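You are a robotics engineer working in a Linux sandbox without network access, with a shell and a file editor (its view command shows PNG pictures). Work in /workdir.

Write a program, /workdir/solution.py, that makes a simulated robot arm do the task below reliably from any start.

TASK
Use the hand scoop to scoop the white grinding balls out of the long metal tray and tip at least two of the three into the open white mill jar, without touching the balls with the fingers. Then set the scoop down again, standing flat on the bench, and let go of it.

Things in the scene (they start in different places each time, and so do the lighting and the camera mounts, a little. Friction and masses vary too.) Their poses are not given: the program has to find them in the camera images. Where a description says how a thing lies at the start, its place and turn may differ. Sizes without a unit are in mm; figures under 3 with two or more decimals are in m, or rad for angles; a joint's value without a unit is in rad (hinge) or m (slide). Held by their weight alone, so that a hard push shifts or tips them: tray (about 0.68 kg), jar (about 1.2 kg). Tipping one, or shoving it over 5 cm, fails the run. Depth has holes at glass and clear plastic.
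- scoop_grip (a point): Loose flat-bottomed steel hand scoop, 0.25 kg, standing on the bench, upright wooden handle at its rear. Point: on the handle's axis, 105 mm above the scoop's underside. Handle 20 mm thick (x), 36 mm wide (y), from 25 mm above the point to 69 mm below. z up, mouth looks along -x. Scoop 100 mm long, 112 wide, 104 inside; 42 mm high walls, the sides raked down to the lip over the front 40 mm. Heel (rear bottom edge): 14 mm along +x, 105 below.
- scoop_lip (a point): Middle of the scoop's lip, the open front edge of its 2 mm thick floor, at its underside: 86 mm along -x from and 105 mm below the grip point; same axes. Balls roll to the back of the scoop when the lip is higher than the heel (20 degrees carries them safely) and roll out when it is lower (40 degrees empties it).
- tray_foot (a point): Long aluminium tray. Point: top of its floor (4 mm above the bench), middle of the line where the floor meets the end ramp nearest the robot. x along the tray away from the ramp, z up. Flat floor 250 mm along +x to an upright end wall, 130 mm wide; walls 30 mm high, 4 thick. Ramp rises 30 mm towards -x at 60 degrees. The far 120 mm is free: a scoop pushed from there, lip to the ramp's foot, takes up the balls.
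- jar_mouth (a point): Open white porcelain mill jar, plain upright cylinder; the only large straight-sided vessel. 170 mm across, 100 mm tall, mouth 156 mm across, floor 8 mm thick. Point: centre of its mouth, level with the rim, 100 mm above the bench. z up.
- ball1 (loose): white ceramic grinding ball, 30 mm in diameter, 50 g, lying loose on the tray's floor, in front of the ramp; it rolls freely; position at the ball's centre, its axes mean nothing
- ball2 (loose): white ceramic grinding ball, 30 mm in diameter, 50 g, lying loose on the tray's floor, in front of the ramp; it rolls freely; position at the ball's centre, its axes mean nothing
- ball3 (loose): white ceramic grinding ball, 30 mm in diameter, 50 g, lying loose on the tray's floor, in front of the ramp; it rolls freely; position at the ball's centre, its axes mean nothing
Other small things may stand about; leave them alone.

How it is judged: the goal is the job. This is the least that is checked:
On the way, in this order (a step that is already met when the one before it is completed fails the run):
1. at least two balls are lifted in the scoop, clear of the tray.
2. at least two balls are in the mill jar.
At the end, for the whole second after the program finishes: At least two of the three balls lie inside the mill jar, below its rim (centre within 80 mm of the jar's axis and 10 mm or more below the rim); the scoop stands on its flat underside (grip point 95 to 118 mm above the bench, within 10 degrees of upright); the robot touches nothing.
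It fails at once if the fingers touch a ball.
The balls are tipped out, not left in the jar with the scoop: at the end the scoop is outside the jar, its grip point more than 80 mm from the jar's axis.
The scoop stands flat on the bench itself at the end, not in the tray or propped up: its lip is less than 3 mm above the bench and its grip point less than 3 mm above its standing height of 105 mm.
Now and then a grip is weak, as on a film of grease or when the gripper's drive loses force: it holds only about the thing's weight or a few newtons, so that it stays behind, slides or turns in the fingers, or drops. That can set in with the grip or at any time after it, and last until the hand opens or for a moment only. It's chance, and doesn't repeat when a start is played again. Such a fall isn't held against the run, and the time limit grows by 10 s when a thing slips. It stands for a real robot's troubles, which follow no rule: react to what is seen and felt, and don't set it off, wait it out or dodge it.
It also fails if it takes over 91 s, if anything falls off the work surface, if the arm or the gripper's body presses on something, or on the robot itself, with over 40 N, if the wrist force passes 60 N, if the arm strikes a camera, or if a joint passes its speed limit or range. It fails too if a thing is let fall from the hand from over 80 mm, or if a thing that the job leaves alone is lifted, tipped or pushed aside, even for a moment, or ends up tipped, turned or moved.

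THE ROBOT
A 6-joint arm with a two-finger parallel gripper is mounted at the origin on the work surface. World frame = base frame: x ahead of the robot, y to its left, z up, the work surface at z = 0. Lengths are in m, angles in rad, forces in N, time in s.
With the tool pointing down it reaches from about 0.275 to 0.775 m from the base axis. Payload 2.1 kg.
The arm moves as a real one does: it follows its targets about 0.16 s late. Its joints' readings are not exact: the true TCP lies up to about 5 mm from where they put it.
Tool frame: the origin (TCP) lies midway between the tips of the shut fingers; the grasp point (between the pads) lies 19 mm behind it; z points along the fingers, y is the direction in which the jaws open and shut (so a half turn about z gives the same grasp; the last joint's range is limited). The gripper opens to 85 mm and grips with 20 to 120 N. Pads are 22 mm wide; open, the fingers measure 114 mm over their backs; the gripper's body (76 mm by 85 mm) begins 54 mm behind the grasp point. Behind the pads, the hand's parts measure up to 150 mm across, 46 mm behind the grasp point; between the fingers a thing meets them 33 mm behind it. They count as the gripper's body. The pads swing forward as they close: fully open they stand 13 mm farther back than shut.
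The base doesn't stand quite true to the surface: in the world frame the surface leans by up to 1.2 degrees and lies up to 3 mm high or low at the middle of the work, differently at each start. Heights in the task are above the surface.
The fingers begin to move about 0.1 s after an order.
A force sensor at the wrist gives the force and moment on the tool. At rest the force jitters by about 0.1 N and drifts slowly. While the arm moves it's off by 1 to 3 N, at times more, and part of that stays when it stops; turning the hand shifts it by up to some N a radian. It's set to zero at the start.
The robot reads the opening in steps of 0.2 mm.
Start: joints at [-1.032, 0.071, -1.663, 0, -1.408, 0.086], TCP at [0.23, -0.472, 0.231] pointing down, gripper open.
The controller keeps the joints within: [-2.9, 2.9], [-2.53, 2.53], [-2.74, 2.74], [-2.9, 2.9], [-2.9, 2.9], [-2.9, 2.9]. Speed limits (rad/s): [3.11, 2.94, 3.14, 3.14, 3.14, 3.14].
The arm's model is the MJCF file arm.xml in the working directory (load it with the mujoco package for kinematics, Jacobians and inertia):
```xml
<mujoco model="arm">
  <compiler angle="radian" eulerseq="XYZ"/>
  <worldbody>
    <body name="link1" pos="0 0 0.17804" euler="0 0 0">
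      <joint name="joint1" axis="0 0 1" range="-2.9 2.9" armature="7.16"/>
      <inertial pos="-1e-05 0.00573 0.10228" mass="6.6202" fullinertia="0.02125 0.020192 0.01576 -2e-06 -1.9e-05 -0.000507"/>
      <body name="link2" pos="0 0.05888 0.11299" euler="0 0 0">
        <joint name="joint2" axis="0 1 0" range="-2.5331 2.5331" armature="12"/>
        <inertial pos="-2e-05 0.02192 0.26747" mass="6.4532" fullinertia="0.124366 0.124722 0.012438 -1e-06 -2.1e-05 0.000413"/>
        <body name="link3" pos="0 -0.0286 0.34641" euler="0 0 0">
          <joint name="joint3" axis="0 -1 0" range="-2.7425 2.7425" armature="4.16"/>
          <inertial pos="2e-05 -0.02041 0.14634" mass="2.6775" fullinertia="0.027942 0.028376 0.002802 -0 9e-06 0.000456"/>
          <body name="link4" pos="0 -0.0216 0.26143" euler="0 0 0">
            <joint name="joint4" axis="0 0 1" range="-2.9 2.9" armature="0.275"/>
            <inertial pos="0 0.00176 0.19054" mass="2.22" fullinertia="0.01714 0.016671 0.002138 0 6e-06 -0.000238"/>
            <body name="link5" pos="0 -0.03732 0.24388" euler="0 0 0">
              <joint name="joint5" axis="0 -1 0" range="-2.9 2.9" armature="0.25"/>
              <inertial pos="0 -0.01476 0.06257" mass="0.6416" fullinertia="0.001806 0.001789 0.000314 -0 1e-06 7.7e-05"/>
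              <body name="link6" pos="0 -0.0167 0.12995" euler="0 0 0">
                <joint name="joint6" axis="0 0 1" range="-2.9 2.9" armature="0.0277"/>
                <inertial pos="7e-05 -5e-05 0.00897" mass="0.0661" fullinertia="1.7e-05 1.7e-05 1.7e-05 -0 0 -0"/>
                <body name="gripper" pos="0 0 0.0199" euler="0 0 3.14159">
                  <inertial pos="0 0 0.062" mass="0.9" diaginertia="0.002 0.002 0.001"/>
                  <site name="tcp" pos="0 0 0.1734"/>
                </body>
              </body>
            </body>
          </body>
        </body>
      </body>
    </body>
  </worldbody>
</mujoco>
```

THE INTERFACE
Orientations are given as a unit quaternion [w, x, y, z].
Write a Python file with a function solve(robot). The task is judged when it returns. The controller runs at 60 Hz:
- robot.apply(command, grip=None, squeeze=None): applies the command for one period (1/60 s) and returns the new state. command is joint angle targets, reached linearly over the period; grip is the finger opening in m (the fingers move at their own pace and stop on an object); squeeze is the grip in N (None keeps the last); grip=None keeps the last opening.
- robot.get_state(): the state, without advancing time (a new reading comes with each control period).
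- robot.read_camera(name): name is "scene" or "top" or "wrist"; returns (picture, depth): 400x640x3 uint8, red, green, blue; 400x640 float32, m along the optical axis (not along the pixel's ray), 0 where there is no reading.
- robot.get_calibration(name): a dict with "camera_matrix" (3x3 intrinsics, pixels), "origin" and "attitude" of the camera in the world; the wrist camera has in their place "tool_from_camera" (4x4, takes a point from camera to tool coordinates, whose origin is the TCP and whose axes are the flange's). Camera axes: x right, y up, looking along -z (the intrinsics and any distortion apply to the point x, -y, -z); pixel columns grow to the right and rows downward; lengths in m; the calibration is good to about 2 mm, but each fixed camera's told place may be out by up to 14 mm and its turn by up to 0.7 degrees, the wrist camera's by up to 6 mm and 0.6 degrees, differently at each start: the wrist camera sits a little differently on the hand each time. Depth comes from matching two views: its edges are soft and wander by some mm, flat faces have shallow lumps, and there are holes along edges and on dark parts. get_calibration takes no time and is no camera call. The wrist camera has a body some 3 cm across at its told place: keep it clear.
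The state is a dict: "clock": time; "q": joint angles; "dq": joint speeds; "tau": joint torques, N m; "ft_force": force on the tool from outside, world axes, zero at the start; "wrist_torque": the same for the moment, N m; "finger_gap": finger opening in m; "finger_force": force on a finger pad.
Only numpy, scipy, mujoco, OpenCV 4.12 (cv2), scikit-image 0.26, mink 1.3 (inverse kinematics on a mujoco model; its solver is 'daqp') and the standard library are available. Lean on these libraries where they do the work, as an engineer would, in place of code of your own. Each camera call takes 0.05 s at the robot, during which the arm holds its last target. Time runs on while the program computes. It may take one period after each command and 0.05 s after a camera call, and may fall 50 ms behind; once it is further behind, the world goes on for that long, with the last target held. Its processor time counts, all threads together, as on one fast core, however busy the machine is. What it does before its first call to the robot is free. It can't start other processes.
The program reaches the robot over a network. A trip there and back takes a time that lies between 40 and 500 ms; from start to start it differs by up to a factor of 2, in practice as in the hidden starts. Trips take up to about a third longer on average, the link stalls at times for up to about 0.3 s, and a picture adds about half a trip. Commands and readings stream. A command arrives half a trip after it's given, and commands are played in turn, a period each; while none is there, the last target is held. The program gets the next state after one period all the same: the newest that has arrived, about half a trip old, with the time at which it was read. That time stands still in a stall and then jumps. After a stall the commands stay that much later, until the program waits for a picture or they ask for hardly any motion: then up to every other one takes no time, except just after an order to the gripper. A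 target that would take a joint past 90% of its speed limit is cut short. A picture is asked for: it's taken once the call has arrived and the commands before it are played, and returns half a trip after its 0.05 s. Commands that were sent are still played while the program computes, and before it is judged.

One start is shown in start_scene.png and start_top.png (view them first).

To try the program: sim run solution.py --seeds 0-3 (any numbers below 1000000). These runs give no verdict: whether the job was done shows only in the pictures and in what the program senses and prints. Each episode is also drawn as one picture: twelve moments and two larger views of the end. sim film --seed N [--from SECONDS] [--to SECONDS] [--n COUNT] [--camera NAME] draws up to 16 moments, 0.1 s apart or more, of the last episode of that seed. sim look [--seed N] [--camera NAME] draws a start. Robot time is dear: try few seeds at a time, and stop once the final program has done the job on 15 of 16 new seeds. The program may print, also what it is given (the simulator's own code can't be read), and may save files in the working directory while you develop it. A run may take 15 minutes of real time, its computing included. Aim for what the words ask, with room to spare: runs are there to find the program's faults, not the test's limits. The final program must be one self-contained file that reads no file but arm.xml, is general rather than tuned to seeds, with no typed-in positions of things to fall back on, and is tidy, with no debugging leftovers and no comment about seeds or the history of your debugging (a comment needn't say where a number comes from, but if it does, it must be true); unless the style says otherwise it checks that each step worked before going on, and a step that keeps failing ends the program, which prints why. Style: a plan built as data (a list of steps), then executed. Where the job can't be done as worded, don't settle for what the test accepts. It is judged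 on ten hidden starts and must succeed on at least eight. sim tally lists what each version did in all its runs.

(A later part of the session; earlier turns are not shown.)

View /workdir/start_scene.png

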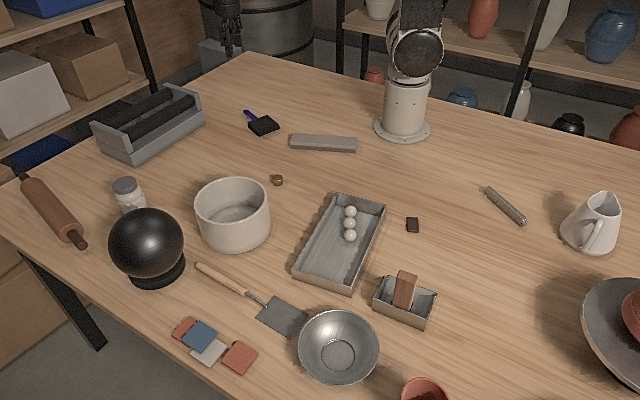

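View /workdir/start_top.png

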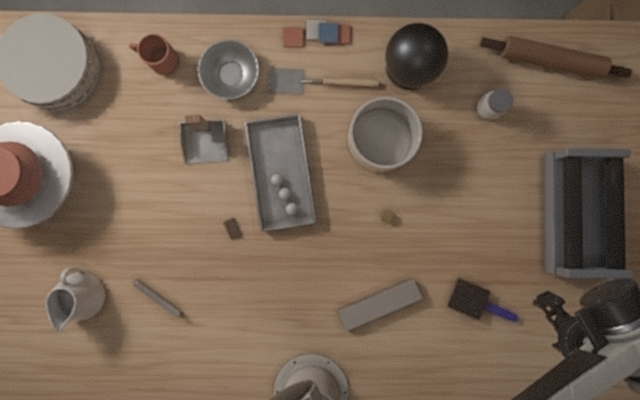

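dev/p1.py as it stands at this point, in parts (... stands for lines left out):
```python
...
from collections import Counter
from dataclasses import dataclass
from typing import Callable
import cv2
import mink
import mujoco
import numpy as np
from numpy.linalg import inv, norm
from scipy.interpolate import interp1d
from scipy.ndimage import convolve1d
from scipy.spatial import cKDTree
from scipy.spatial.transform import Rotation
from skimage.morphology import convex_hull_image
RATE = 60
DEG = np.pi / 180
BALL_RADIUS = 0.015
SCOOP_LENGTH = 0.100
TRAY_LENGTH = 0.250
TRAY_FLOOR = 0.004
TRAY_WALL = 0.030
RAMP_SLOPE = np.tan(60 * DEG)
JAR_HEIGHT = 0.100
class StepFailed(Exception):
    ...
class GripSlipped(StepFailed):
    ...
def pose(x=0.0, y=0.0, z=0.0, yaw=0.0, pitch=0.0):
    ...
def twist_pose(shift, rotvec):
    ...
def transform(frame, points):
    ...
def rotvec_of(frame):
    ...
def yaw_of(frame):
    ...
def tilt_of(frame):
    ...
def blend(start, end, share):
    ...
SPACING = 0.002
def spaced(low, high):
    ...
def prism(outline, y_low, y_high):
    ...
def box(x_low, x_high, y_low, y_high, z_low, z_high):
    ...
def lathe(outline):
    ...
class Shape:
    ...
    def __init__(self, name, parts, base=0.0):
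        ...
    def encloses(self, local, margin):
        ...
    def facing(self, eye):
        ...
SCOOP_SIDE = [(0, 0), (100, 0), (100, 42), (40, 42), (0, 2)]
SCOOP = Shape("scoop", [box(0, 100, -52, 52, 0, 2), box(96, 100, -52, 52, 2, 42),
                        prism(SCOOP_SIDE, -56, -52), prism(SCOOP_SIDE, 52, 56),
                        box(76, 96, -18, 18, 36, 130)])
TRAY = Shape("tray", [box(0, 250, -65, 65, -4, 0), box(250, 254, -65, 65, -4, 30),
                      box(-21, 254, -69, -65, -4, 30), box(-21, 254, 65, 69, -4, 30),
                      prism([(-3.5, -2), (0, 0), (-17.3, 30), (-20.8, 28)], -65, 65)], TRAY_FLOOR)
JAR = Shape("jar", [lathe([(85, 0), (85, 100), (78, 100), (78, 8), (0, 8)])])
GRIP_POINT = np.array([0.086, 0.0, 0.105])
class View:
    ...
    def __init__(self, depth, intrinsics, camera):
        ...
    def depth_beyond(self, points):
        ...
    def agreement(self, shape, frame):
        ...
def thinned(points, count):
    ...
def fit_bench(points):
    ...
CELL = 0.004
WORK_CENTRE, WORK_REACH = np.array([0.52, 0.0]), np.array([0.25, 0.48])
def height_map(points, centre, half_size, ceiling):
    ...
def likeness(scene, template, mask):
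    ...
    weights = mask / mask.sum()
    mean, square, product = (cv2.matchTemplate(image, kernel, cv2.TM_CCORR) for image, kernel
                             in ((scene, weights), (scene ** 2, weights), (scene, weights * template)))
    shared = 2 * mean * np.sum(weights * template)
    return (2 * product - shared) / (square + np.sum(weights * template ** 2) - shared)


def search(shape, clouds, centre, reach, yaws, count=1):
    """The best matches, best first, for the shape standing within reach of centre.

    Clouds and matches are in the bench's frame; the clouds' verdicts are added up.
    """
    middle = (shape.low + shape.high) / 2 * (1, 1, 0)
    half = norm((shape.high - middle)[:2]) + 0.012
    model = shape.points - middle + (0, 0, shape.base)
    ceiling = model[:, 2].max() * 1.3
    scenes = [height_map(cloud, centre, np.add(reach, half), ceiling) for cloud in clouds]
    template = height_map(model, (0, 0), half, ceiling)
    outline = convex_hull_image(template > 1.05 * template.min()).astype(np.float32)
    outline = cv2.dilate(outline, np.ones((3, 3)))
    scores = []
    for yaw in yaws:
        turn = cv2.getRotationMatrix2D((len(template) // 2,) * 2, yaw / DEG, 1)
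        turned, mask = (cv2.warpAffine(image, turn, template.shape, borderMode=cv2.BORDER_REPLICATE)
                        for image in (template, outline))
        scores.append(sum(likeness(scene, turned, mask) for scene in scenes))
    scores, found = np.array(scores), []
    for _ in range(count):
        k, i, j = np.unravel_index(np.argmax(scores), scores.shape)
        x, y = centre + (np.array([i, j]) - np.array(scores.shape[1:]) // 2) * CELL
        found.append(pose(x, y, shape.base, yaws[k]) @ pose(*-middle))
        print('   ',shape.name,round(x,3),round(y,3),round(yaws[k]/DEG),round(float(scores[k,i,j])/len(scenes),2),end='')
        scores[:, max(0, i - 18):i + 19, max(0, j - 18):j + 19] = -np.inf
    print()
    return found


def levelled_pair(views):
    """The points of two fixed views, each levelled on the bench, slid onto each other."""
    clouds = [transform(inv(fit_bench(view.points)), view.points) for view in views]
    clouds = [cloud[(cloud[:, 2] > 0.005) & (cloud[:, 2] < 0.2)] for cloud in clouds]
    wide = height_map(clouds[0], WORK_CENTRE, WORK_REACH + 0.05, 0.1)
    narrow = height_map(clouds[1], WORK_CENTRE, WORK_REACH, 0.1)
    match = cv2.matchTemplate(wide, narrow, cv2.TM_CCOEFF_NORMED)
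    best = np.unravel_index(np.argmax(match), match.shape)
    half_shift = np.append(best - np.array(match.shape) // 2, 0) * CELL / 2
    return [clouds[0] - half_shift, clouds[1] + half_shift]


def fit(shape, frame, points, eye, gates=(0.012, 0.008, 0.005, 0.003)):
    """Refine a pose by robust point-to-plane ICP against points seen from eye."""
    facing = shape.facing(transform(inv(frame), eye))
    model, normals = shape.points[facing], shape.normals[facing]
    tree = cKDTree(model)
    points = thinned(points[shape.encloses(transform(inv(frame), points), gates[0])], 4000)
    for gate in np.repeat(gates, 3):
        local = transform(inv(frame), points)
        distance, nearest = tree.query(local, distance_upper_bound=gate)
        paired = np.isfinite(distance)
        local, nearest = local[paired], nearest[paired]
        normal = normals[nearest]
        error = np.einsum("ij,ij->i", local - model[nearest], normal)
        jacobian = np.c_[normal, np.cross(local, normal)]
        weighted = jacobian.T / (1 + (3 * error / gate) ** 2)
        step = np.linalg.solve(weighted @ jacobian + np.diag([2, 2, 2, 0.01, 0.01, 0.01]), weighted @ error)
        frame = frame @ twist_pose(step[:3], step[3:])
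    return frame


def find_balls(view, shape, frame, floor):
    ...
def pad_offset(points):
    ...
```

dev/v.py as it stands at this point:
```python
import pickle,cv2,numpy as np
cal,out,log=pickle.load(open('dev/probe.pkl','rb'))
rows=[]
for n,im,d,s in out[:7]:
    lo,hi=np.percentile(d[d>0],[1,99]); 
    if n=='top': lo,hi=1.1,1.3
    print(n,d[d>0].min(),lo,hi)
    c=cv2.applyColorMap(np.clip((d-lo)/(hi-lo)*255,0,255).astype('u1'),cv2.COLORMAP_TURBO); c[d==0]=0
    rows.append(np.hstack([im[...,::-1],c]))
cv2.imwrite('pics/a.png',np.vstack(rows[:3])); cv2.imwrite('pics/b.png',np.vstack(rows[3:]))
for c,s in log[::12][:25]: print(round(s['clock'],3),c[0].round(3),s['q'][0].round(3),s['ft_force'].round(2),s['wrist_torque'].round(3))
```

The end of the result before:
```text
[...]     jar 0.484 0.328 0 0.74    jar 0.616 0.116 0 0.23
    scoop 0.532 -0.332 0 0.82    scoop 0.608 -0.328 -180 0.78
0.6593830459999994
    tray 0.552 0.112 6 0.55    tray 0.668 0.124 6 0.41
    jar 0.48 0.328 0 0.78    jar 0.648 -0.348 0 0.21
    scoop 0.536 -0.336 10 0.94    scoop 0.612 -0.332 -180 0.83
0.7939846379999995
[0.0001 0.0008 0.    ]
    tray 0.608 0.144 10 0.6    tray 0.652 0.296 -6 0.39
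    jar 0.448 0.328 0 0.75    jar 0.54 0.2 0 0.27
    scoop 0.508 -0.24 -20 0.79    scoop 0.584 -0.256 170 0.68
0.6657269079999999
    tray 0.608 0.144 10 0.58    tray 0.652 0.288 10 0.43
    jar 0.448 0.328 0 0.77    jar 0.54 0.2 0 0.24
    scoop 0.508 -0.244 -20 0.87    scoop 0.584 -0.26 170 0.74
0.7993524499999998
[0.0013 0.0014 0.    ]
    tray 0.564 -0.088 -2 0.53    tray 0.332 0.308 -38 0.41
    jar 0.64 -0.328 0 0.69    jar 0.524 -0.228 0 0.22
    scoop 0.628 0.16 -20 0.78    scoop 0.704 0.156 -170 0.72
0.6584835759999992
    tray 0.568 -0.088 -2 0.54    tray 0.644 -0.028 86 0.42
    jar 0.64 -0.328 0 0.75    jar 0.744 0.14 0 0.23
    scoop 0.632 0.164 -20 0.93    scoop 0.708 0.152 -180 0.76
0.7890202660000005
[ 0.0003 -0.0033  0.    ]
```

```bash
cd /workdir && python - <<'E'
s=open('dev/p1.py').read()
a=s.index("def levelled_pair("); b=s.index("def fit(shape")
s=s[:a]+s[b:]
s=s.replace("def search(shape, clouds, centre","def search(shape, points, bench, centre")
s=s.replace('''within reach of centre.

    Clouds and matches are in the bench's frame; the clouds' verdicts are added up.
    """''','''on the bench within reach of centre."""''')
s=s.replace("scenes = [height_map(cloud, centre, np.add(reach, half), ceiling) for cloud in clouds]","scene = height_map(transform(inv(bench), points), centre, np.add(reach, half), ceiling)")
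s=s.replace("sum(likeness(scene, turned, mask) for scene in scenes)","likeness(scene, turned, mask)")
s=s.replace("found.append(pose(x, y,","found.append(bench @ pose(x, y,")
import re
s=re.sub(r"\n +print\(.*","",s)
open('dev/p1.py','w').write(s)
E
cat > dev/p2.py <<'E'


# ---------------------------------------------------------------- moving

FAST, CARRY, SLOW = (0.35, 1.3), (0.18, 0.8), (0.05, 0.5)   # (m/s, rad/s)
SQUEEZE = 70.0
FORCE_LIMIT = 25.0


class Arm:
    """Streams smooth Cartesian moves to the robot and takes pictures."""

    def __init__(self, robot):
        self.robot = robot
        self.kinematics = mink.Configuration(mujoco.MjModel.from_xml_path("arm.xml"))
        self.task = mink.FrameTask("tcp", "site", position_cost=1.0, orientation_cost=0.5)
        self.state = robot.get_state()
        self.target = np.array(self.state["q"])
        self.camera_shift = np.zeros(3)
        self.holding = False

    def forward(self, q):
        self.kinematics.update(np.array(q))
        return self.kinematics.get_transform_frame_to_world("tcp", "site").as_matrix()

    def inverse(self, tool, q):
        self.kinematics.update(np.array(q))
        self.task.set_target(mink.SE3.from_matrix(tool))
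        for _ in range(30):
            step = mink.solve_ik(self.kinematics, [self.task], 1.0, "daqp", damping=1e-6)
            self.kinematics.integrate_inplace(step * min(1, 0.3 / (np.abs(step).max() + 1e-9)), 1.0)
            if norm(self.task.compute_error(self.kinematics)) < 1e-4:
                q = self.kinematics.q.copy()
                if q[2] < -0.25 and abs(q[5]) < 2.85:
                    return q
                break
        raise StepFailed(f"the place {tool[:3, 3].round(3)} is out of reach")

    def can_reach(self, tools):
        q = self.target
        try:
            for tool in tools:
                q = self.inverse(tool, q)
        except StepFailed:
            return False
        return True

    @property
    def tool(self):
        return self.forward(self.state["q"])

    @property
    def aim(self):
        return self.forward(self.target)

    def tick(self, q=None, grip=None):
        if q is not None:
            self.target = q
        self.state = self.robot.apply(self.target, grip=grip, squeeze=None if grip is None else SQUEEZE)
        if self.holding and self.state["finger_gap"] < 0.012:
            self.holding = False
            raise GripSlipped("the scoop has left the fingers")

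    def path(self, waypoints, rounding):
        """Joint targets, one a period, along straight moves through (tool pose, pace) waypoints."""
        start, times, knots = self.aim, [0.0], [self.target]
        for end, (speed, turn_rate) in waypoints:
            step = inv(start) @ end
            distance, angle = norm(step[:3, 3]), norm(rotvec_of(step))
            count = int(max(distance / 0.015, angle / (3 * DEG))) + 1
            for k in range(1, count + 1):
                knots.append(self.inverse(blend(start, end, k / count), knots[-1]))
                times.append(times[-1] + max(distance / speed / count, angle / turn_rate / count,
                                             np.abs(knots[-1] - knots[-2]).max() / 1.8, 1e-3))
            start = end
        half = int(rounding * RATE / 2)
        clock = np.arange(-half, times[-1] * RATE + half + 1) / RATE
        joints = interp1d(times, knots, axis=0)(clock.clip(0, times[-1]))
        window = np.hanning(2 * half + 1)
        return convolve1d(joints, window / window.sum(), axis=0, mode="nearest")

    def move(self, waypoints, rounding=0.5, until=None):
        """Follow the waypoints; return True if `until` stopped the move early."""
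        start_force = np.array(self.state["ft_force"])
        joints = self.path(waypoints, rounding)
        for k, q in enumerate(joints):
            self.tick(q)
            if until and until(self.state):
                return True
            force = self.state["ft_force"]
            if norm(force) > max(FORCE_LIMIT, norm(start_force) + 5):
                self.back_off(joints[:k + 1])
                raise StepFailed(f"ran into something ({norm(force):.0f} N)")
        self.settle()
        return False

    def back_off(self, joints):
        for q in joints[:-RATE:-2]:
            self.tick(q)
        self.settle()

    def settle(self):
        """Hold the target until the readings show the arm at rest there."""
        calm = 0
        for _ in range(2 * RATE):
            self.tick()
            resting = (np.abs(self.state["dq"]).max() < 0.015
                       and np.abs(self.state["q"] - self.target).max() < 0.008)
            calm = calm + 1 if resting else 0
            if calm >= 6:
                break

    def set_fingers(self, opening):
        """Order an opening and wait until the fingers have moved and stopped; return their gap."""
        gaps = [self.state["finger_gap"]]
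        clocks = [self.state["clock"]]
        for _ in range(3 * RATE):
            self.tick(grip=opening)
            if self.state["clock"] > clocks[-1]:
                gaps.append(self.state["finger_gap"])
                clocks.append(self.state["clock"])
            begun = abs(gaps[-1] - gaps[0]) > 0.003 or abs(gaps[-1] - opening) < 0.002
            if begun and len(gaps) > 12 and np.ptp(gaps[-12:]) < 0.0005:
                break
        return gaps[-1]

    def mean_force(self, periods=8):
        readings = []
        for _ in range(periods):
            self.tick()
            readings.append(self.state["ft_force"])
        return np.mean(readings, axis=0)

    def look(self, name="wrist"):
        depth = self.robot.read_camera(name)[1]
        self.state = self.robot.get_state()
        told = self.robot.get_calibration(name)
        if name == "wrist":
            camera = self.tool @ pose(*self.camera_shift) @ told["tool_from_camera"]
        else:
            turn = Rotation.from_quat(told["attitude"], scalar_first=True)
            camera = twist_pose(told["origin"], turn.as_rotvec())
        return View(depth, told["camera_matrix"], camera)
E
cat > dev/p3.py <<'E'


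# ---------------------------------------------------------------- the job

POINT_DOWN = np.diag([1.0, -1.0, -1.0, 1.0])
GRASP_BEHIND_TCP = 0.019
OPEN = 0.085
PUSH_PITCH, CARRY_PITCH, POUR_PITCH = -2 * DEG, 20 * DEG, -42 * DEG
ENTRY = 0.138           # the lip's distance from the ramp's foot when the scoop enters the tray


def describe(frame):
    return f"{(frame[:3, 3] * 1000).round(1)} mm, turned {(rotvec_of(frame) / DEG).round(1)} deg"


class Job:
    """What is known about the scene, and the actions that the plan is made of."""

    def __init__(self, robot):
        self.arm = Arm(robot)
        self.guesses = {}       # shape -> rough poses from the top camera, best first
        self.obstacles = None   # points of everything that stands on the bench, bar the scoop
        self.side = 1           # the wrist camera rides on this side (y) of the scoop
        self.bench = self.tray = self.jar = self.scoop = self.home = None
        self.held = None        # the scoop's pose in the tool frame
        self.gripped = None     # the same, as it was when the fingers closed
        self.pour_frame = None

    def note(self, text):
        print(f"{self.arm.state['clock']:5.1f} s  {text}")

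    # ---- finding things

    def survey(self):
        arm = self.arm
        arm.camera_shift += pad_offset(transform(inv(arm.tool), arm.look().points))
        points = arm.look("top").points
        points = transform(inv(fit_bench(points)), points)
        points = points[(points[:, 2] > 0.005) & (points[:, 2] < 0.25)]
        for shape, yaws in ((TRAY, np.arange(-88, 90, 4)), (JAR, [0]), (SCOOP, np.arange(-180, 180, 10))):
            self.guesses[shape] = search(shape, points, np.eye(4), WORK_CENTRE, WORK_REACH,
                                         np.multiply(yaws, DEG), count=3)
        self.obstacles = points[points[:, 2] > 0.025]
        self.side = 1 if self.guesses[JAR][0][1, 3] > self.guesses[TRAY][0][1, 3] else -1

    def inspect(self, shape, anchor, tool_yaw, height, offset, yaws):
        """Look at the best remaining guess from close by; return the fitted pose and the view."""
        guess = self.guesses[shape][0]
        self.guesses[shape].append(self.guesses[shape].pop(0))
        x, y, _ = transform(guess, anchor)
        tool = pose(x, y, height, tool_yaw + self.side * 90 * DEG) @ pose(-offset) @ POINT_DOWN
        self.arm.move([(tool, FAST)])
        view = self.arm.look()
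        points = view.points[view.points[:, 2] < 0.15]
        self.bench = fit_bench(points)
        middle = transform(guess, (shape.low + shape.high) / 2)[:2]
        rough = search(shape, points, self.bench, middle, 0.06, yaw_of(guess) + np.multiply(yaws, DEG))[0]
        frame = fit(shape, rough, points, view.camera[:3, 3])
        confirmed, refuted = view.agreement(shape, frame)
        self.note(f"{shape.name} at {describe(frame)}; {confirmed:.0%} confirmed, {refuted:.0%} refuted")
        if confirmed < 0.55 or refuted > 0.08:
            raise StepFailed(f"what the wrist camera sees is not the {shape.name}")
        self.guesses[shape].insert(0, frame)
        return frame, view

    def find_jar(self):
        x, y = self.guesses[JAR][0][:2, 3]
        self.jar, _ = self.inspect(JAR, (0, 0, 0), np.arctan2(y, x), 0.24, 0.01, [0])

    def find_tray(self):
        yaw = yaw_of(self.guesses[TRAY][0])
        self.tray, view = self.inspect(TRAY, (0.115, 0, 0), yaw, 0.21, 0.04, np.arange(-8, 9, 2))
        balls = find_balls(view, TRAY, self.tray, 0.0)
        self.note(f"balls in the tray at {(balls[:, :2] * 1000).round().tolist()} mm")

    def find_scoop(self):
        yaw = yaw_of(self.guesses[SCOOP][0])
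        yaw = yaw if abs(yaw) < 90 * DEG else 0.0
        self.scoop, _ = self.inspect(SCOOP, GRIP_POINT, yaw, 0.21, 0.03, np.arange(-180, 180, 6))
        self.home = self.scoop
        near = SCOOP.encloses(transform(inv(self.home), self.obstacles), 0.035)
        self.obstacles = self.obstacles[~near]

    def track_scoop(self):
        """Measure the scoop's pose in the hand; raise GripSlipped if it has shifted there."""
        view, tool = self.arm.look(), self.arm.tool
        points = view.points[transform(inv(tool), view.points)[:, 2] > 0.005]
        frame = fit(SCOOP, tool @ self.held, points, view.camera[:3, 3], (0.008, 0.005, 0.003, 0.002))
        confirmed, refuted = view.agreement(SCOOP, frame)
        self.held = inv(tool) @ frame
        self.scoop = frame
        shift = inv(self.gripped) @ self.held
        self.note(f"in hand {describe(shift)} {confirmed:.2f} {refuted:.2f} gap {self.arm.state['finger_gap']:.4f} F {self.arm.state['ft_force'].round(1)}")
        return view

    def track_tray(self, view):
        local = transform(inv(self.scoop), view.points)
        points = view.points[~SCOOP.encloses(local, 0.005)]
        before = self.tray
        self.tray = fit(TRAY, self.tray, points, view.camera[:3, 3], (0.008, 0.005, 0.003))
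        self.note(f"tray moved {describe(inv(before) @ self.tray)}; lip in tray {describe(inv(self.tray) @ self.scoop)}")

    # ---- moving the scoop

    def steer(self, waypoints, **options):
        """Move so that the held scoop passes through the (pose, pace) waypoints."""
        return self.arm.move([(frame @ inv(self.held), pace) for frame, pace in waypoints], **options)

    def tallest_under(self, start, end):
        """Height of the tallest thing that the scoop passes over between two poses."""
        tallest = TRAY_FLOOR + TRAY_WALL
        for share in np.linspace(0, 1, 12):
            frame = blend(start, end, share)
            local = transform(inv(pose(*frame[:2, 3], yaw=yaw_of(frame))), self.obstacles * (1, 1, 0))
            tallest = self.obstacles[SCOOP.encloses(local, 0.025), 2].max(initial=tallest)
        return tallest

    def travel(self, end):
        """Take the empty scoop up, over whatever is in the way, and down to `end`."""
        start = self.arm.aim @ self.held
        height = self.tallest_under(start, end) + 0.035
        up, over = (pose(z=max(0, height - frame[2, 3])) @ frame for frame in (start, end))
        self.steer([(up, CARRY), (over, FAST), (end, CARRY)])

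    def touch_down(self, frame, reach):
        """Lower the scoop along -z from `frame` until it touches; rest it there lightly."""
        arm = self.arm
        free = arm.mean_force()[2]
        if not self.steer([(pose(z=-reach) @ frame, (0.005, 0.5))], rounding=0.2,
                          until=lambda state: state["ft_force"][2] - free > 1.5):
            raise StepFailed("felt no floor under the scoop")
        contact = arm.tool
        arm.move([(pose(z=contact[2, 3] - arm.aim[2, 3]) @ arm.aim, SLOW)], rounding=0.1)
        self.note(f"touched; {arm.mean_force()[2] - free:.1f} N")

    # ---- the steps

    def grasp_scoop(self):
        arm = self.arm
        grasp = pose(*GRIP_POINT, yaw=self.side * 90 * DEG) @ POINT_DOWN @ pose(z=GRASP_BEHIND_TCP + 0.002)
        arm.move([(self.scoop @ grasp @ pose(z=-0.055), FAST)])
        view = arm.look()
        self.scoop = fit(SCOOP, self.scoop, view.points, view.camera[:3, 3])
        self.note(f"scoop at {describe(self.scoop)} {view.agreement(SCOOP, self.scoop)}")
        arm.move([(self.scoop @ grasp, (0.1, 0.5))])
        gap = arm.set_fingers(0.0)
        if not 0.016 < gap < 0.025:
            raise GripSlipped(f"the fingers closed to {gap * 1000:.0f} mm, not on the handle")
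        arm.holding = True
        self.held = self.gripped = inv(grasp)
        self.track_scoop()
        self.home = self.scoop
        self.steer([(pose(z=0.015) @ self.scoop, CARRY)])
        self.track_scoop()

    def enter_tray(self):
        def entry(height):
            return self.tray @ pose(ENTRY, 0, height, pitch=PUSH_PITCH)

        self.travel(entry(0.045))
        self.track_tray(self.track_scoop())
        self.steer([(entry(0.045), SLOW), (entry(0.005), (0.08, 0.5))])
        self.track_tray(self.track_scoop())
        self.steer([(entry(0.003), SLOW)], rounding=0.2)
        self.touch_down(entry(0.003), 0.008)
        self.track_tray(self.track_scoop())

    def push(self):
        for x in (0.075, 0.02, 0.001):
            z = (inv(self.tray) @ self.arm.aim @ self.held)[2, 3]
            self.steer([(self.tray @ pose(x, 0, z, pitch=PUSH_PITCH), (0.04, 0.5))])
            view = self.track_scoop()
            self.track_tray(view)
        self.note(f"balls {find_balls(view, SCOOP, self.scoop, 0.002)}")

    def lift(self):
        waypoints = []
        for pitch in np.linspace(0, CARRY_PITCH, 5):
            rise = SCOOP_LENGTH * np.sin(pitch) + 0.002
            waypoints.append((self.tray @ pose(0.002 - rise / RAMP_SLOPE, 0, rise, pitch=pitch), (0.06, 0.4)))
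        waypoints.append((pose(z=0.05) @ waypoints[-1][0], (0.1, 0.5)))
        self.steer(waypoints, rounding=0.3)
        view = self.track_scoop()
        self.note(f"balls in scoop {find_balls(view, SCOOP, self.scoop, 0.002)} tray {find_balls(view, TRAY, self.tray, 0)}")

    def over_jar(self, heading, pitch):
        """The scoop with its lip over the jar; it tips about a line of its underside above the rim."""
        lever = 0.062
        rise = 0.014 + (SCOOP_LENGTH - lever) * np.sin(max(pitch, 0))
        frame = self.jar @ pose(yaw=heading - yaw_of(self.jar))
        return frame @ pose(0.048, 0, JAR_HEIGHT + rise, pitch=pitch) @ pose(-lever)

    def carry(self):
        start = self.arm.aim @ self.held
        tangent = np.arctan2(self.jar[1, 3], self.jar[0, 3]) - self.side * 90 * DEG
        for turn in (15, 0, 30, -15, 45, -30, 60, -45):
            self.heading = tangent + self.side * turn * DEG
            end = self.over_jar(self.heading, CARRY_PITCH)
            up = pose(z=end[2, 3] - start[2, 3]) @ start
            poses = [up, blend(up, end, 0.5), end, self.over_jar(self.heading, POUR_PITCH)]
            if self.tallest_under(up, end) < JAR_HEIGHT + 0.012 and self.arm.can_reach([p @ inv(self.held) for p in poses]):
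                break
        else:
            raise StepFailed("no clear way to the jar")
        self.note(f"turn {turn}")
        self.steer([(up, CARRY), (end, CARRY)])
        view = self.track_scoop()
        before = self.jar
        self.jar = fit(JAR, self.jar, view.points[~SCOOP.encloses(transform(inv(self.scoop), view.points), 0.005)], view.camera[:3, 3])
        self.note(f"jar moved {describe(inv(before) @ self.jar)}")

    def pour(self):
        pitches = np.linspace(CARRY_PITCH, POUR_PITCH, 7)
        self.steer([(self.over_jar(self.heading, pitch), (0.25, 0.7)) for pitch in pitches], rounding=0.3)
        self.track_scoop()
        self.steer([(pose(z=0.01) @ self.over_jar(self.heading, pitch), (0.25, 0.9)) for pitch in (-20 * DEG, 0)])

    def set_down(self):
        above = pose(z=0.005) @ self.home
        self.travel(pose(z=0.02) @ self.home)
        self.track_scoop()
        self.steer([(above, SLOW)], rounding=0.3)
        self.touch_down(above, 0.012)
        self.track_scoop()

    def release(self):
        arm = self.arm
        arm.holding = False
        arm.set_fingers(OPEN)
        arm.move([(arm.aim @ pose(z=-0.1), CARRY)])
        view = arm.look()
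        self.scoop = fit(SCOOP, self.scoop, view.points, view.camera[:3, 3])
        self.note(f"scoop at {describe(self.scoop)} {view.agreement(SCOOP, self.scoop)}")


def solve(robot):
    job = Job(robot)
    for name in "survey find_jar find_tray find_scoop grasp_scoop enter_tray push lift carry pour set_down release".split():
        job.note(name)
        getattr(job, name)()
E
cat > dev/rec.py <<'E'


_solve = solve
class _Rec:
    def __init__(s, r): s.r=r; s.log=[]; s.pics=[]; s.cal={n:r.get_calibration(n) for n in ('top','scene','wrist')}
    def apply(s,c,grip=None,squeeze=None):
        st=s.r.apply(c,grip=grip,squeeze=squeeze); s.log.append((np.array(c),st)); return st
    def get_state(s): return s.r.get_state()
    def get_calibration(s,n): return s.r.get_calibration(n)
    def read_camera(s,n):
        o=s.r.read_camera(n); s.pics.append((n,*o,s.r.get_state())); return o
def solve(robot):
    import pickle,glob,traceback
    r=_Rec(robot)
    try: _solve(r)
    except Exception: print(traceback.format_exc())
    finally:
        f='dev/run%03d.pkl'%len(glob.glob('dev/run*.pkl')); print(f); pickle.dump((r.cal,r.pics,r.log),open(f,'wb'))
E
cat dev/p1.py dev/p2.py dev/p3.py dev/rec.py > dev/try.py; sim run dev/try.py --seeds 1
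```

```text
seed 1: ran (1.92 s, 0.23 s of it while the program computed)
  peaks (forces smoothed over 0.04 s; joint_speed as a share of its limit): {'wrist_N': 0.02, 'joint_speed': 0.0}
  printed:
      0.0 s  survey
      0.3 s  find_jar
    Traceback (most recent call last):
      File "/workdir/dev/try.py", line 694, in solve
        try: _solve(r)
             ~~~~~~^^^
      File "/workdir/dev/try.py", line 679, in solve
        getattr(job, name)()
        ~~~~~~~~~~~~~~~~~~^^
      File "/workdir/dev/try.py", line 507, in find_jar
        self.jar, _ = self.inspect(JAR, (0, 0, 0), np.arctan2(y, x), 0.24, 0.01, [0])
                      ~~~~~~~~~~~~^^^^^^^^^^^^^^^^^^^^^^^^^^^^^^^^^^^^^^^^^^^^^^^^^^^
      File "/workdir/dev/try.py", line 491, in inspect
        self.arm.move([(tool, FAST)])
        ~~~~~~~~~~~~~^^^^^^^^^^^^^^^^
      File "/workdir/dev/try.py", line 381, in move
        joints = self.path(waypoints, rounding)
      File "/workdir/dev/try.py", line 368, in path
        knots.append(self.inverse(blend(start, end, k / count), knots[-1]))
                     ~~~~~~~~~~~~^^^^^^^^^^^^^^^^^^^^^^^^^^^^^^^^^^^^^^^^^
      File "/workdir/dev/try.py", line 333, in inverse
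        raise StepFailed(f"the place {tool[:3, 3].round(3)} is out of reach")
    program.StepFailed: the place [ 0.399 -0.049  0.236] is out of reach
    
    dev/run000.pkl
1 run
```

```bash
cd /workdir && python - <<'E'
s=open('dev/p2.py').read()
a=s.index("        half = int(rounding"); b=s.index("        for k, q in enumerate(joints)")
s=s[:a]+'''        return times, knots

    def move(self, waypoints, rounding=0.5, until=None):
        """Follow the waypoints; return True if `until` stopped the move early."""
        return self.follow(*self.path(waypoints), rounding, until)

    def swing(self, tool):
        """Go to a pose high above the bench in joint space, the wrist unwinding as it must."""
        goal = self.inverse(tool, natural_joints(tool))
        duration = np.max(np.abs(goal - self.target) / (0.8, 0.6, 0.6, 1.5, 1.5, 1.9))
        self.follow([0, duration + 1e-3], [self.target, goal], 0.6, None)

    def follow(self, times, knots, rounding, until):
        """Play joint knots, their corners rounded over `rounding` seconds, watching the force."""
        half = int(rounding * RATE / 2)
        clock = np.arange(-half, times[-1] * RATE + half + 1) / RATE
        window = np.hanning(2 * half + 1)
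        joints = convolve1d(interp1d(times, knots, axis=0)(clock.clip(0, times[-1])),
                            window / window.sum(), axis=0, mode="nearest")
        start_force = np.array(self.state["ft_force"])
'''+s[b:]
s=s.replace('''def path(self, waypoints, rounding):
        """Joint targets, one a period, along''','''def path(self, waypoints):
        """Times and joint knots along''')
s=s.replace('''class Arm:''','''def natural_joints(tool):
    """An elbow-up posture near the one that reaches a pose of the tool pointing down."""
    azimuth = np.arctan2(tool[1, 3], tool[0, 3])
    wrist = (azimuth - yaw_of(tool) + np.pi) % (2 * np.pi) - np.pi
    return np.array([azimuth, 0.2, -1.5, 0.0, -1.4, np.clip(wrist, -2.8, 2.8)])


class Arm:''')
open('dev/p2.py','w').write(s)
s=open('dev/p3.py').read()
s=s.replace("self.arm.move([(tool, FAST)])","self.arm.swing(tool)")
open('dev/p3.py','w').write(s)
E
cat dev/p1.py dev/p2.py dev/p3.py dev/rec.py > dev/try.py; sim run dev/try.py --seeds 1
```

```text
seed 1: ran (46.19 s, 1.92 s of it while the program computed)
  peaks (forces smoothed over 0.04 s; joint_speed as a share of its limit): {'wrist_N': 10.04, 'joint_speed': 0.32}
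  printed:
      0.0 s  survey
      0.3 s  find_jar
      3.7 s  jar at [533.3 266.4   0.6] mm, turned [-0.1  0.8 -0.4] deg; 79% confirmed, 3% refuted
      3.7 s  find_tray
      5.7 s  tray at [444.2 -62.6   6.2] mm, turned [-0.2  0.8  1.2] deg; 84% confirmed, 2% refuted
      5.7 s  balls in the tray at [[21.0, -3.0], [111.0, 3.0], [63.0, 3.0]] mm
      5.7 s  find_scoop
      7.6 s  scoop at [ 465.1 -355.4    2.4] mm, turned [-0.5  0.8 -7.8] deg; 56% confirmed, 5% refuted
      7.6 s  grasp_scoop
      9.0 s  scoop at [ 463.1 -355.2    2.6] mm, turned [-0.4  0.7 -7.6] deg (np.float64(0.533189422558014), np.float64(0.07811656772800864))
     11.5 s  in hand [ 2.  -0.3  0.1] mm, turned [0.  0.2 0.3] deg 0.52 0.03 gap 0.0192 F [-0.6  1.7 10.1]
     12.6 s  in hand [ 2.4 -0.8 -0. ] mm, turned [-0.1  0.1  0.5] deg 0.51 0.04 gap 0.0192 F [-0.4  0.9 -2.1]
     12.6 s  enter_tray
     15.1 s  in hand [ 2.2 -0.7 -0.1] mm, turned [-0.1  0.1  0.4] deg 0.50 0.04 gap 0.0192 F [-0.4  0.6 -2. ]
     15.1 s  tray moved [ 0.1 -0.6 -0.1] mm, turned [0.  0.  0.3] deg; lip in tray [137.6  -0.4  45.5] mm, turned [ 0.  -2.1 -0.5] deg
     16.8 s  in hand [ 2.2 -0.5 -0. ] mm, turned [-0.1  0.1  0.3] deg 0.51 0.03 gap 0.0192 F [-0.4  0.8 -2.1]
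     16.8 s  tray moved [ 0.1 -0.4  0.2] mm, turned [-0. -0.  0.] deg; lip in tray [138.    0.6   5. ] mm, turned [-0.  -2.  -0.1] deg
     18.8 s  touched; 8.2 N
     19.0 s  in hand [ 1.7 -0.5  0.3] mm, turned [-0.1  0.3  0.3] deg 0.53 0.03 gap 0.0192 F [0.5 1.6 6. ]
     19.0 s  tray moved [0.1 0.1 0.1] mm, turned [ 0.  0. -0.] deg; lip in tray [ 1.378e+02 -1.000e-01  2.000e-01] mm, turned [-0.  -1.9 -0. ] deg
     19.0 s  push
     21.6 s  in hand [ 2.1 -0.5  0.1] mm, turned [-0.1  0.2  0.3] deg 0.52 0.03 gap 0.0192 F [0.4 1.1 1.4]
     21.6 s  tray moved [-0.1  1.  -0. ] mm, turned [ 0.  -0.  -0.2] deg; lip in tray [75.6 -0.7  0.3] mm, turned [-0.  -2.1  0.3] deg
     24.0 s  in hand [ 1.8 -0.4  0.2] mm, turned [-0.1  0.2  0.2] deg 0.51 0.03 gap 0.0192 F [0.8 1.1 2.3]
     24.0 s  tray moved [ 0.1  0.7 -0. ] mm, turned [-0.  -0.  -0.1] deg; lip in tray [19.8 -0.6  0.4] mm, turned [ 0.  -1.9 -0. ] deg
     25.5 s  in hand [ 2.1 -0.5  0.2] mm, turned [-0.2  0.2  0.2] deg 0.47 0.03 gap 0.0192 F [3.2 2.2 4.4]
     25.5 s  tray moved [-0.6  0.1  0. ] mm, turned [-0.  -0.  -0.1] deg; lip in tray [ 2.4 -0.2  0.4] mm, turned [-0. -2.  0.] deg
     25.5 s  balls [[ 0.006 -0.002  0.017]
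     [ 0.006  0.031  0.017]
     [ 0.006 -0.032  0.017]]
     25.5 s  lift
     28.1 s  in hand [-0.9 -0.7 -0.1] mm, turned [-0.1  0.1  0.4] deg 0.49 0.04 gap 0.0192 F [-0.1  1.  -3.7]
     28.1 s  balls in scoop [[0.084 0.028 0.017]] tray []
     28.1 s  carry
     28.1 s  turn 15
     31.2 s  in hand [ 0.2 -0.9 -0.1] mm, turned [-0.2  0.1  0.5] deg 0.49 0.04 gap 0.0192 F [ 0.2  0.7 -3.6]
     31.2 s  jar moved [-0.9 -1.1 -0.3] mm, turned [-0.  -0.3 -1.1] deg
     31.2 s  pour
     33.9 s  in hand [ 0.  -1.5  0. ] mm, turned [-0.1  0.2  1.1] deg 0.53 0.04 gap 0.0192 F [-0.2  0.9 -2.2]
     35.7 s  set_down
     39.1 s  in hand [-0.4 -1.6 -0.1] mm, turned [-0.   0.1  1.2] deg 0.54 0.03 gap 0.0192 F [-0.2  1.  -1.7]
     41.9 s  touched; 9.9 N
     42.1 s  in hand [ 0.4 -1.2 -0. ] mm, turned [-0.   0.1  0.9] deg 0.55 0.03 gap 0.0192 F [-1.5  2.   7.8]
     42.1 s  release
     44.7 s  scoop at [ 465.5 -355.8    2.6] mm, turned [-0.4  0.7 -7.7] deg (np.float64(0.6019884541372674), np.float64(0.03848620910840282))
    dev/run001.pkl
seed 1 drawn, picture: /workdir/pics/film_11_1.png
1 run
```

View /workdir/pics/film_11_1.png

```bash
cd /workdir && cat > dev/show.py <<'E'
import sys,pickle,cv2,numpy as np
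cal,pics,log=pickle.load(open(sys.argv[1],'rb'))
sel=[int(a) for a in sys.argv[2:]] or range(len(pics))
I=[]
for k in sel:
    n,im,d,s=pics[k]; im=cv2.resize(im[...,::-1],(480,300)).copy(); cv2.putText(im,f"{k} {s['clock']:.1f}",(5,20),0,.6,(0,0,255),2); I.append(im)
while len(I)%4: I.append(I[0]*0)
G=np.vstack([np.hstack(I[i:i+4]) for i in range(0,len(I),4)])
P=np.full((400,1920,3),255,'u1'); t=np.array([s['clock'] for c,s in log]); X=(t/t[-1]*1900).astype(int)
for f in range(-10,25,5): cv2.line(P,(0,270-f*12),(1920,270-f*12),(200,200,200) if f else (0,0,0))
for k in range(0,int(t[-1]),2): cv2.putText(P,str(k),(int(k/t[-1]*1900),395),0,.4,(0,0,0))
for y,c in (([s['ft_force'][0] for c,s in log],(0,0,255)),([s['ft_force'][1] for c,s in log],(0,160,0)),([s['ft_force'][2] for c,s in log],(255,0,0)),([s['finger_gap']*250 for c,s in log],(0,160,200)),([s['finger_force']/5 for c,s in log],(200,0,200))):
    cv2.polylines(P,[np.c_[X,270-np.array(y)*12].astype('i4')],0,c)
cv2.imwrite('pics/a.png',np.vstack([G,P]))
E
python dev/show.py dev/run001.pkl 4 5 6 7 8 10 11 12 13 14 15 16
```

View /workdir/pics/a.png

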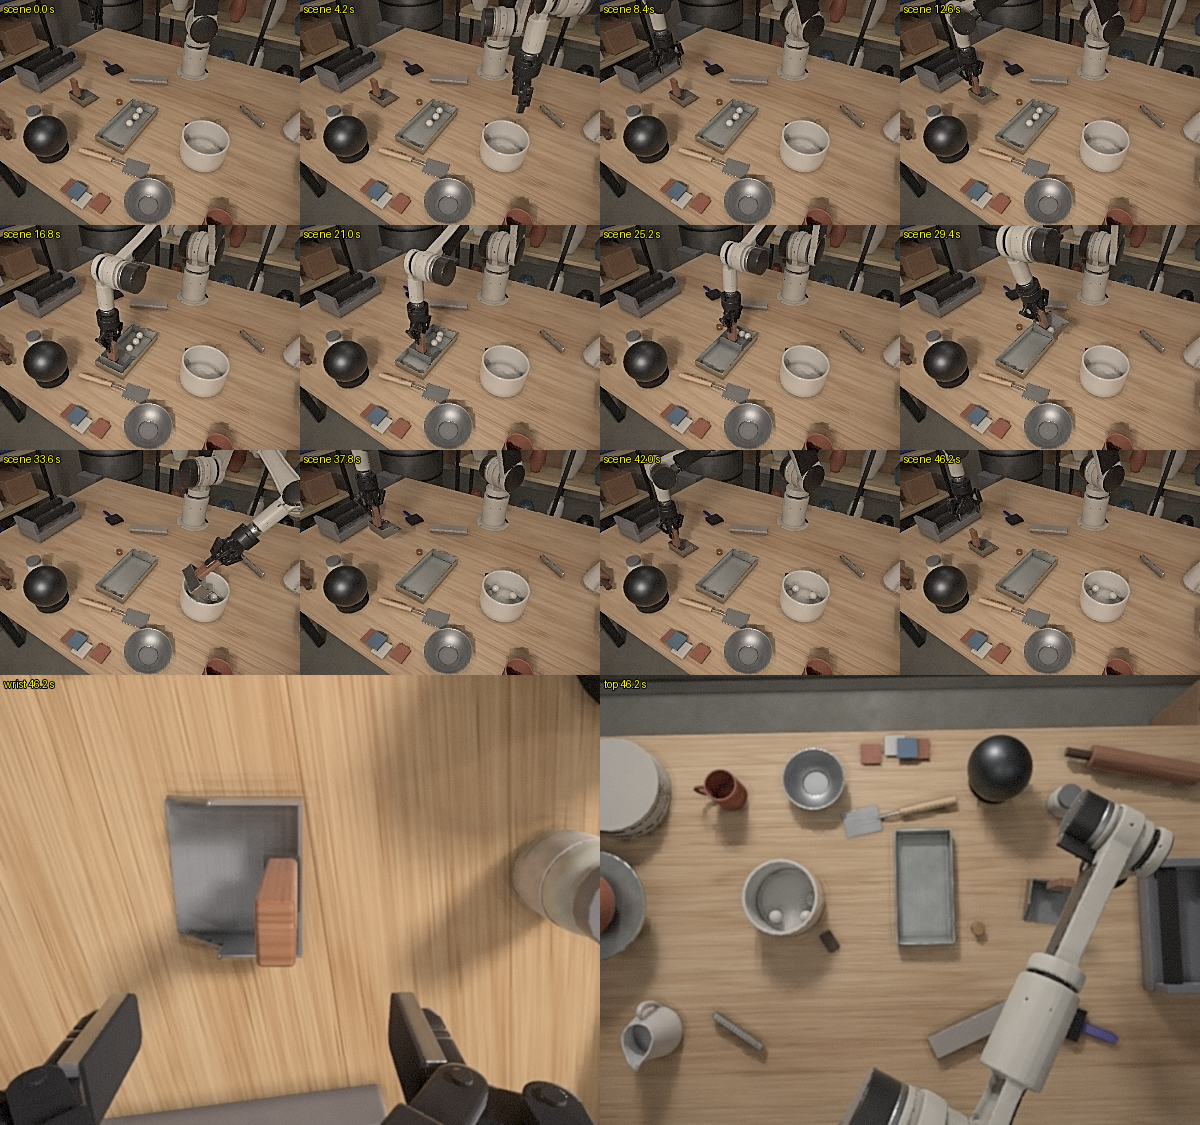

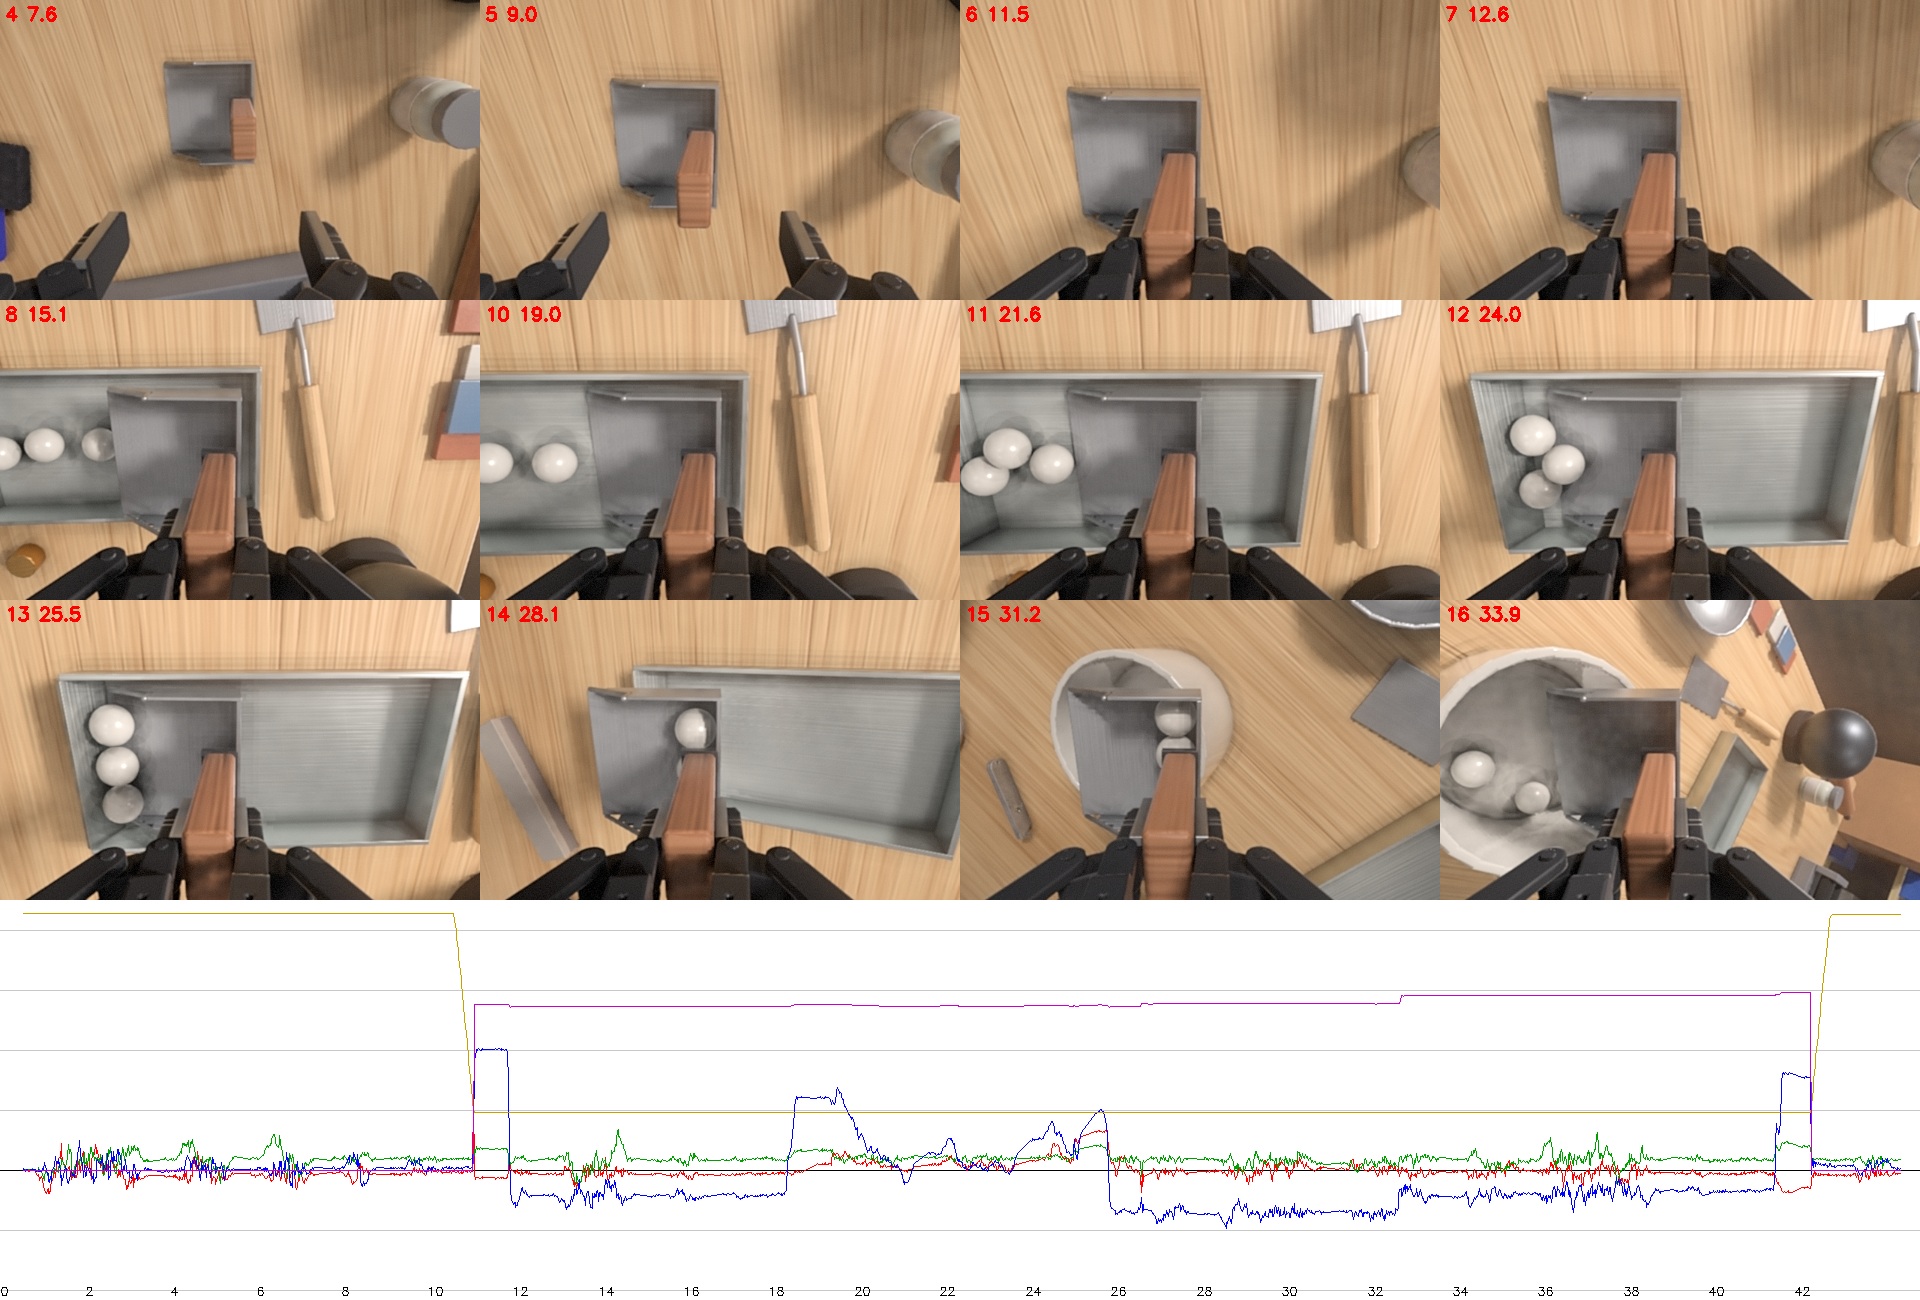

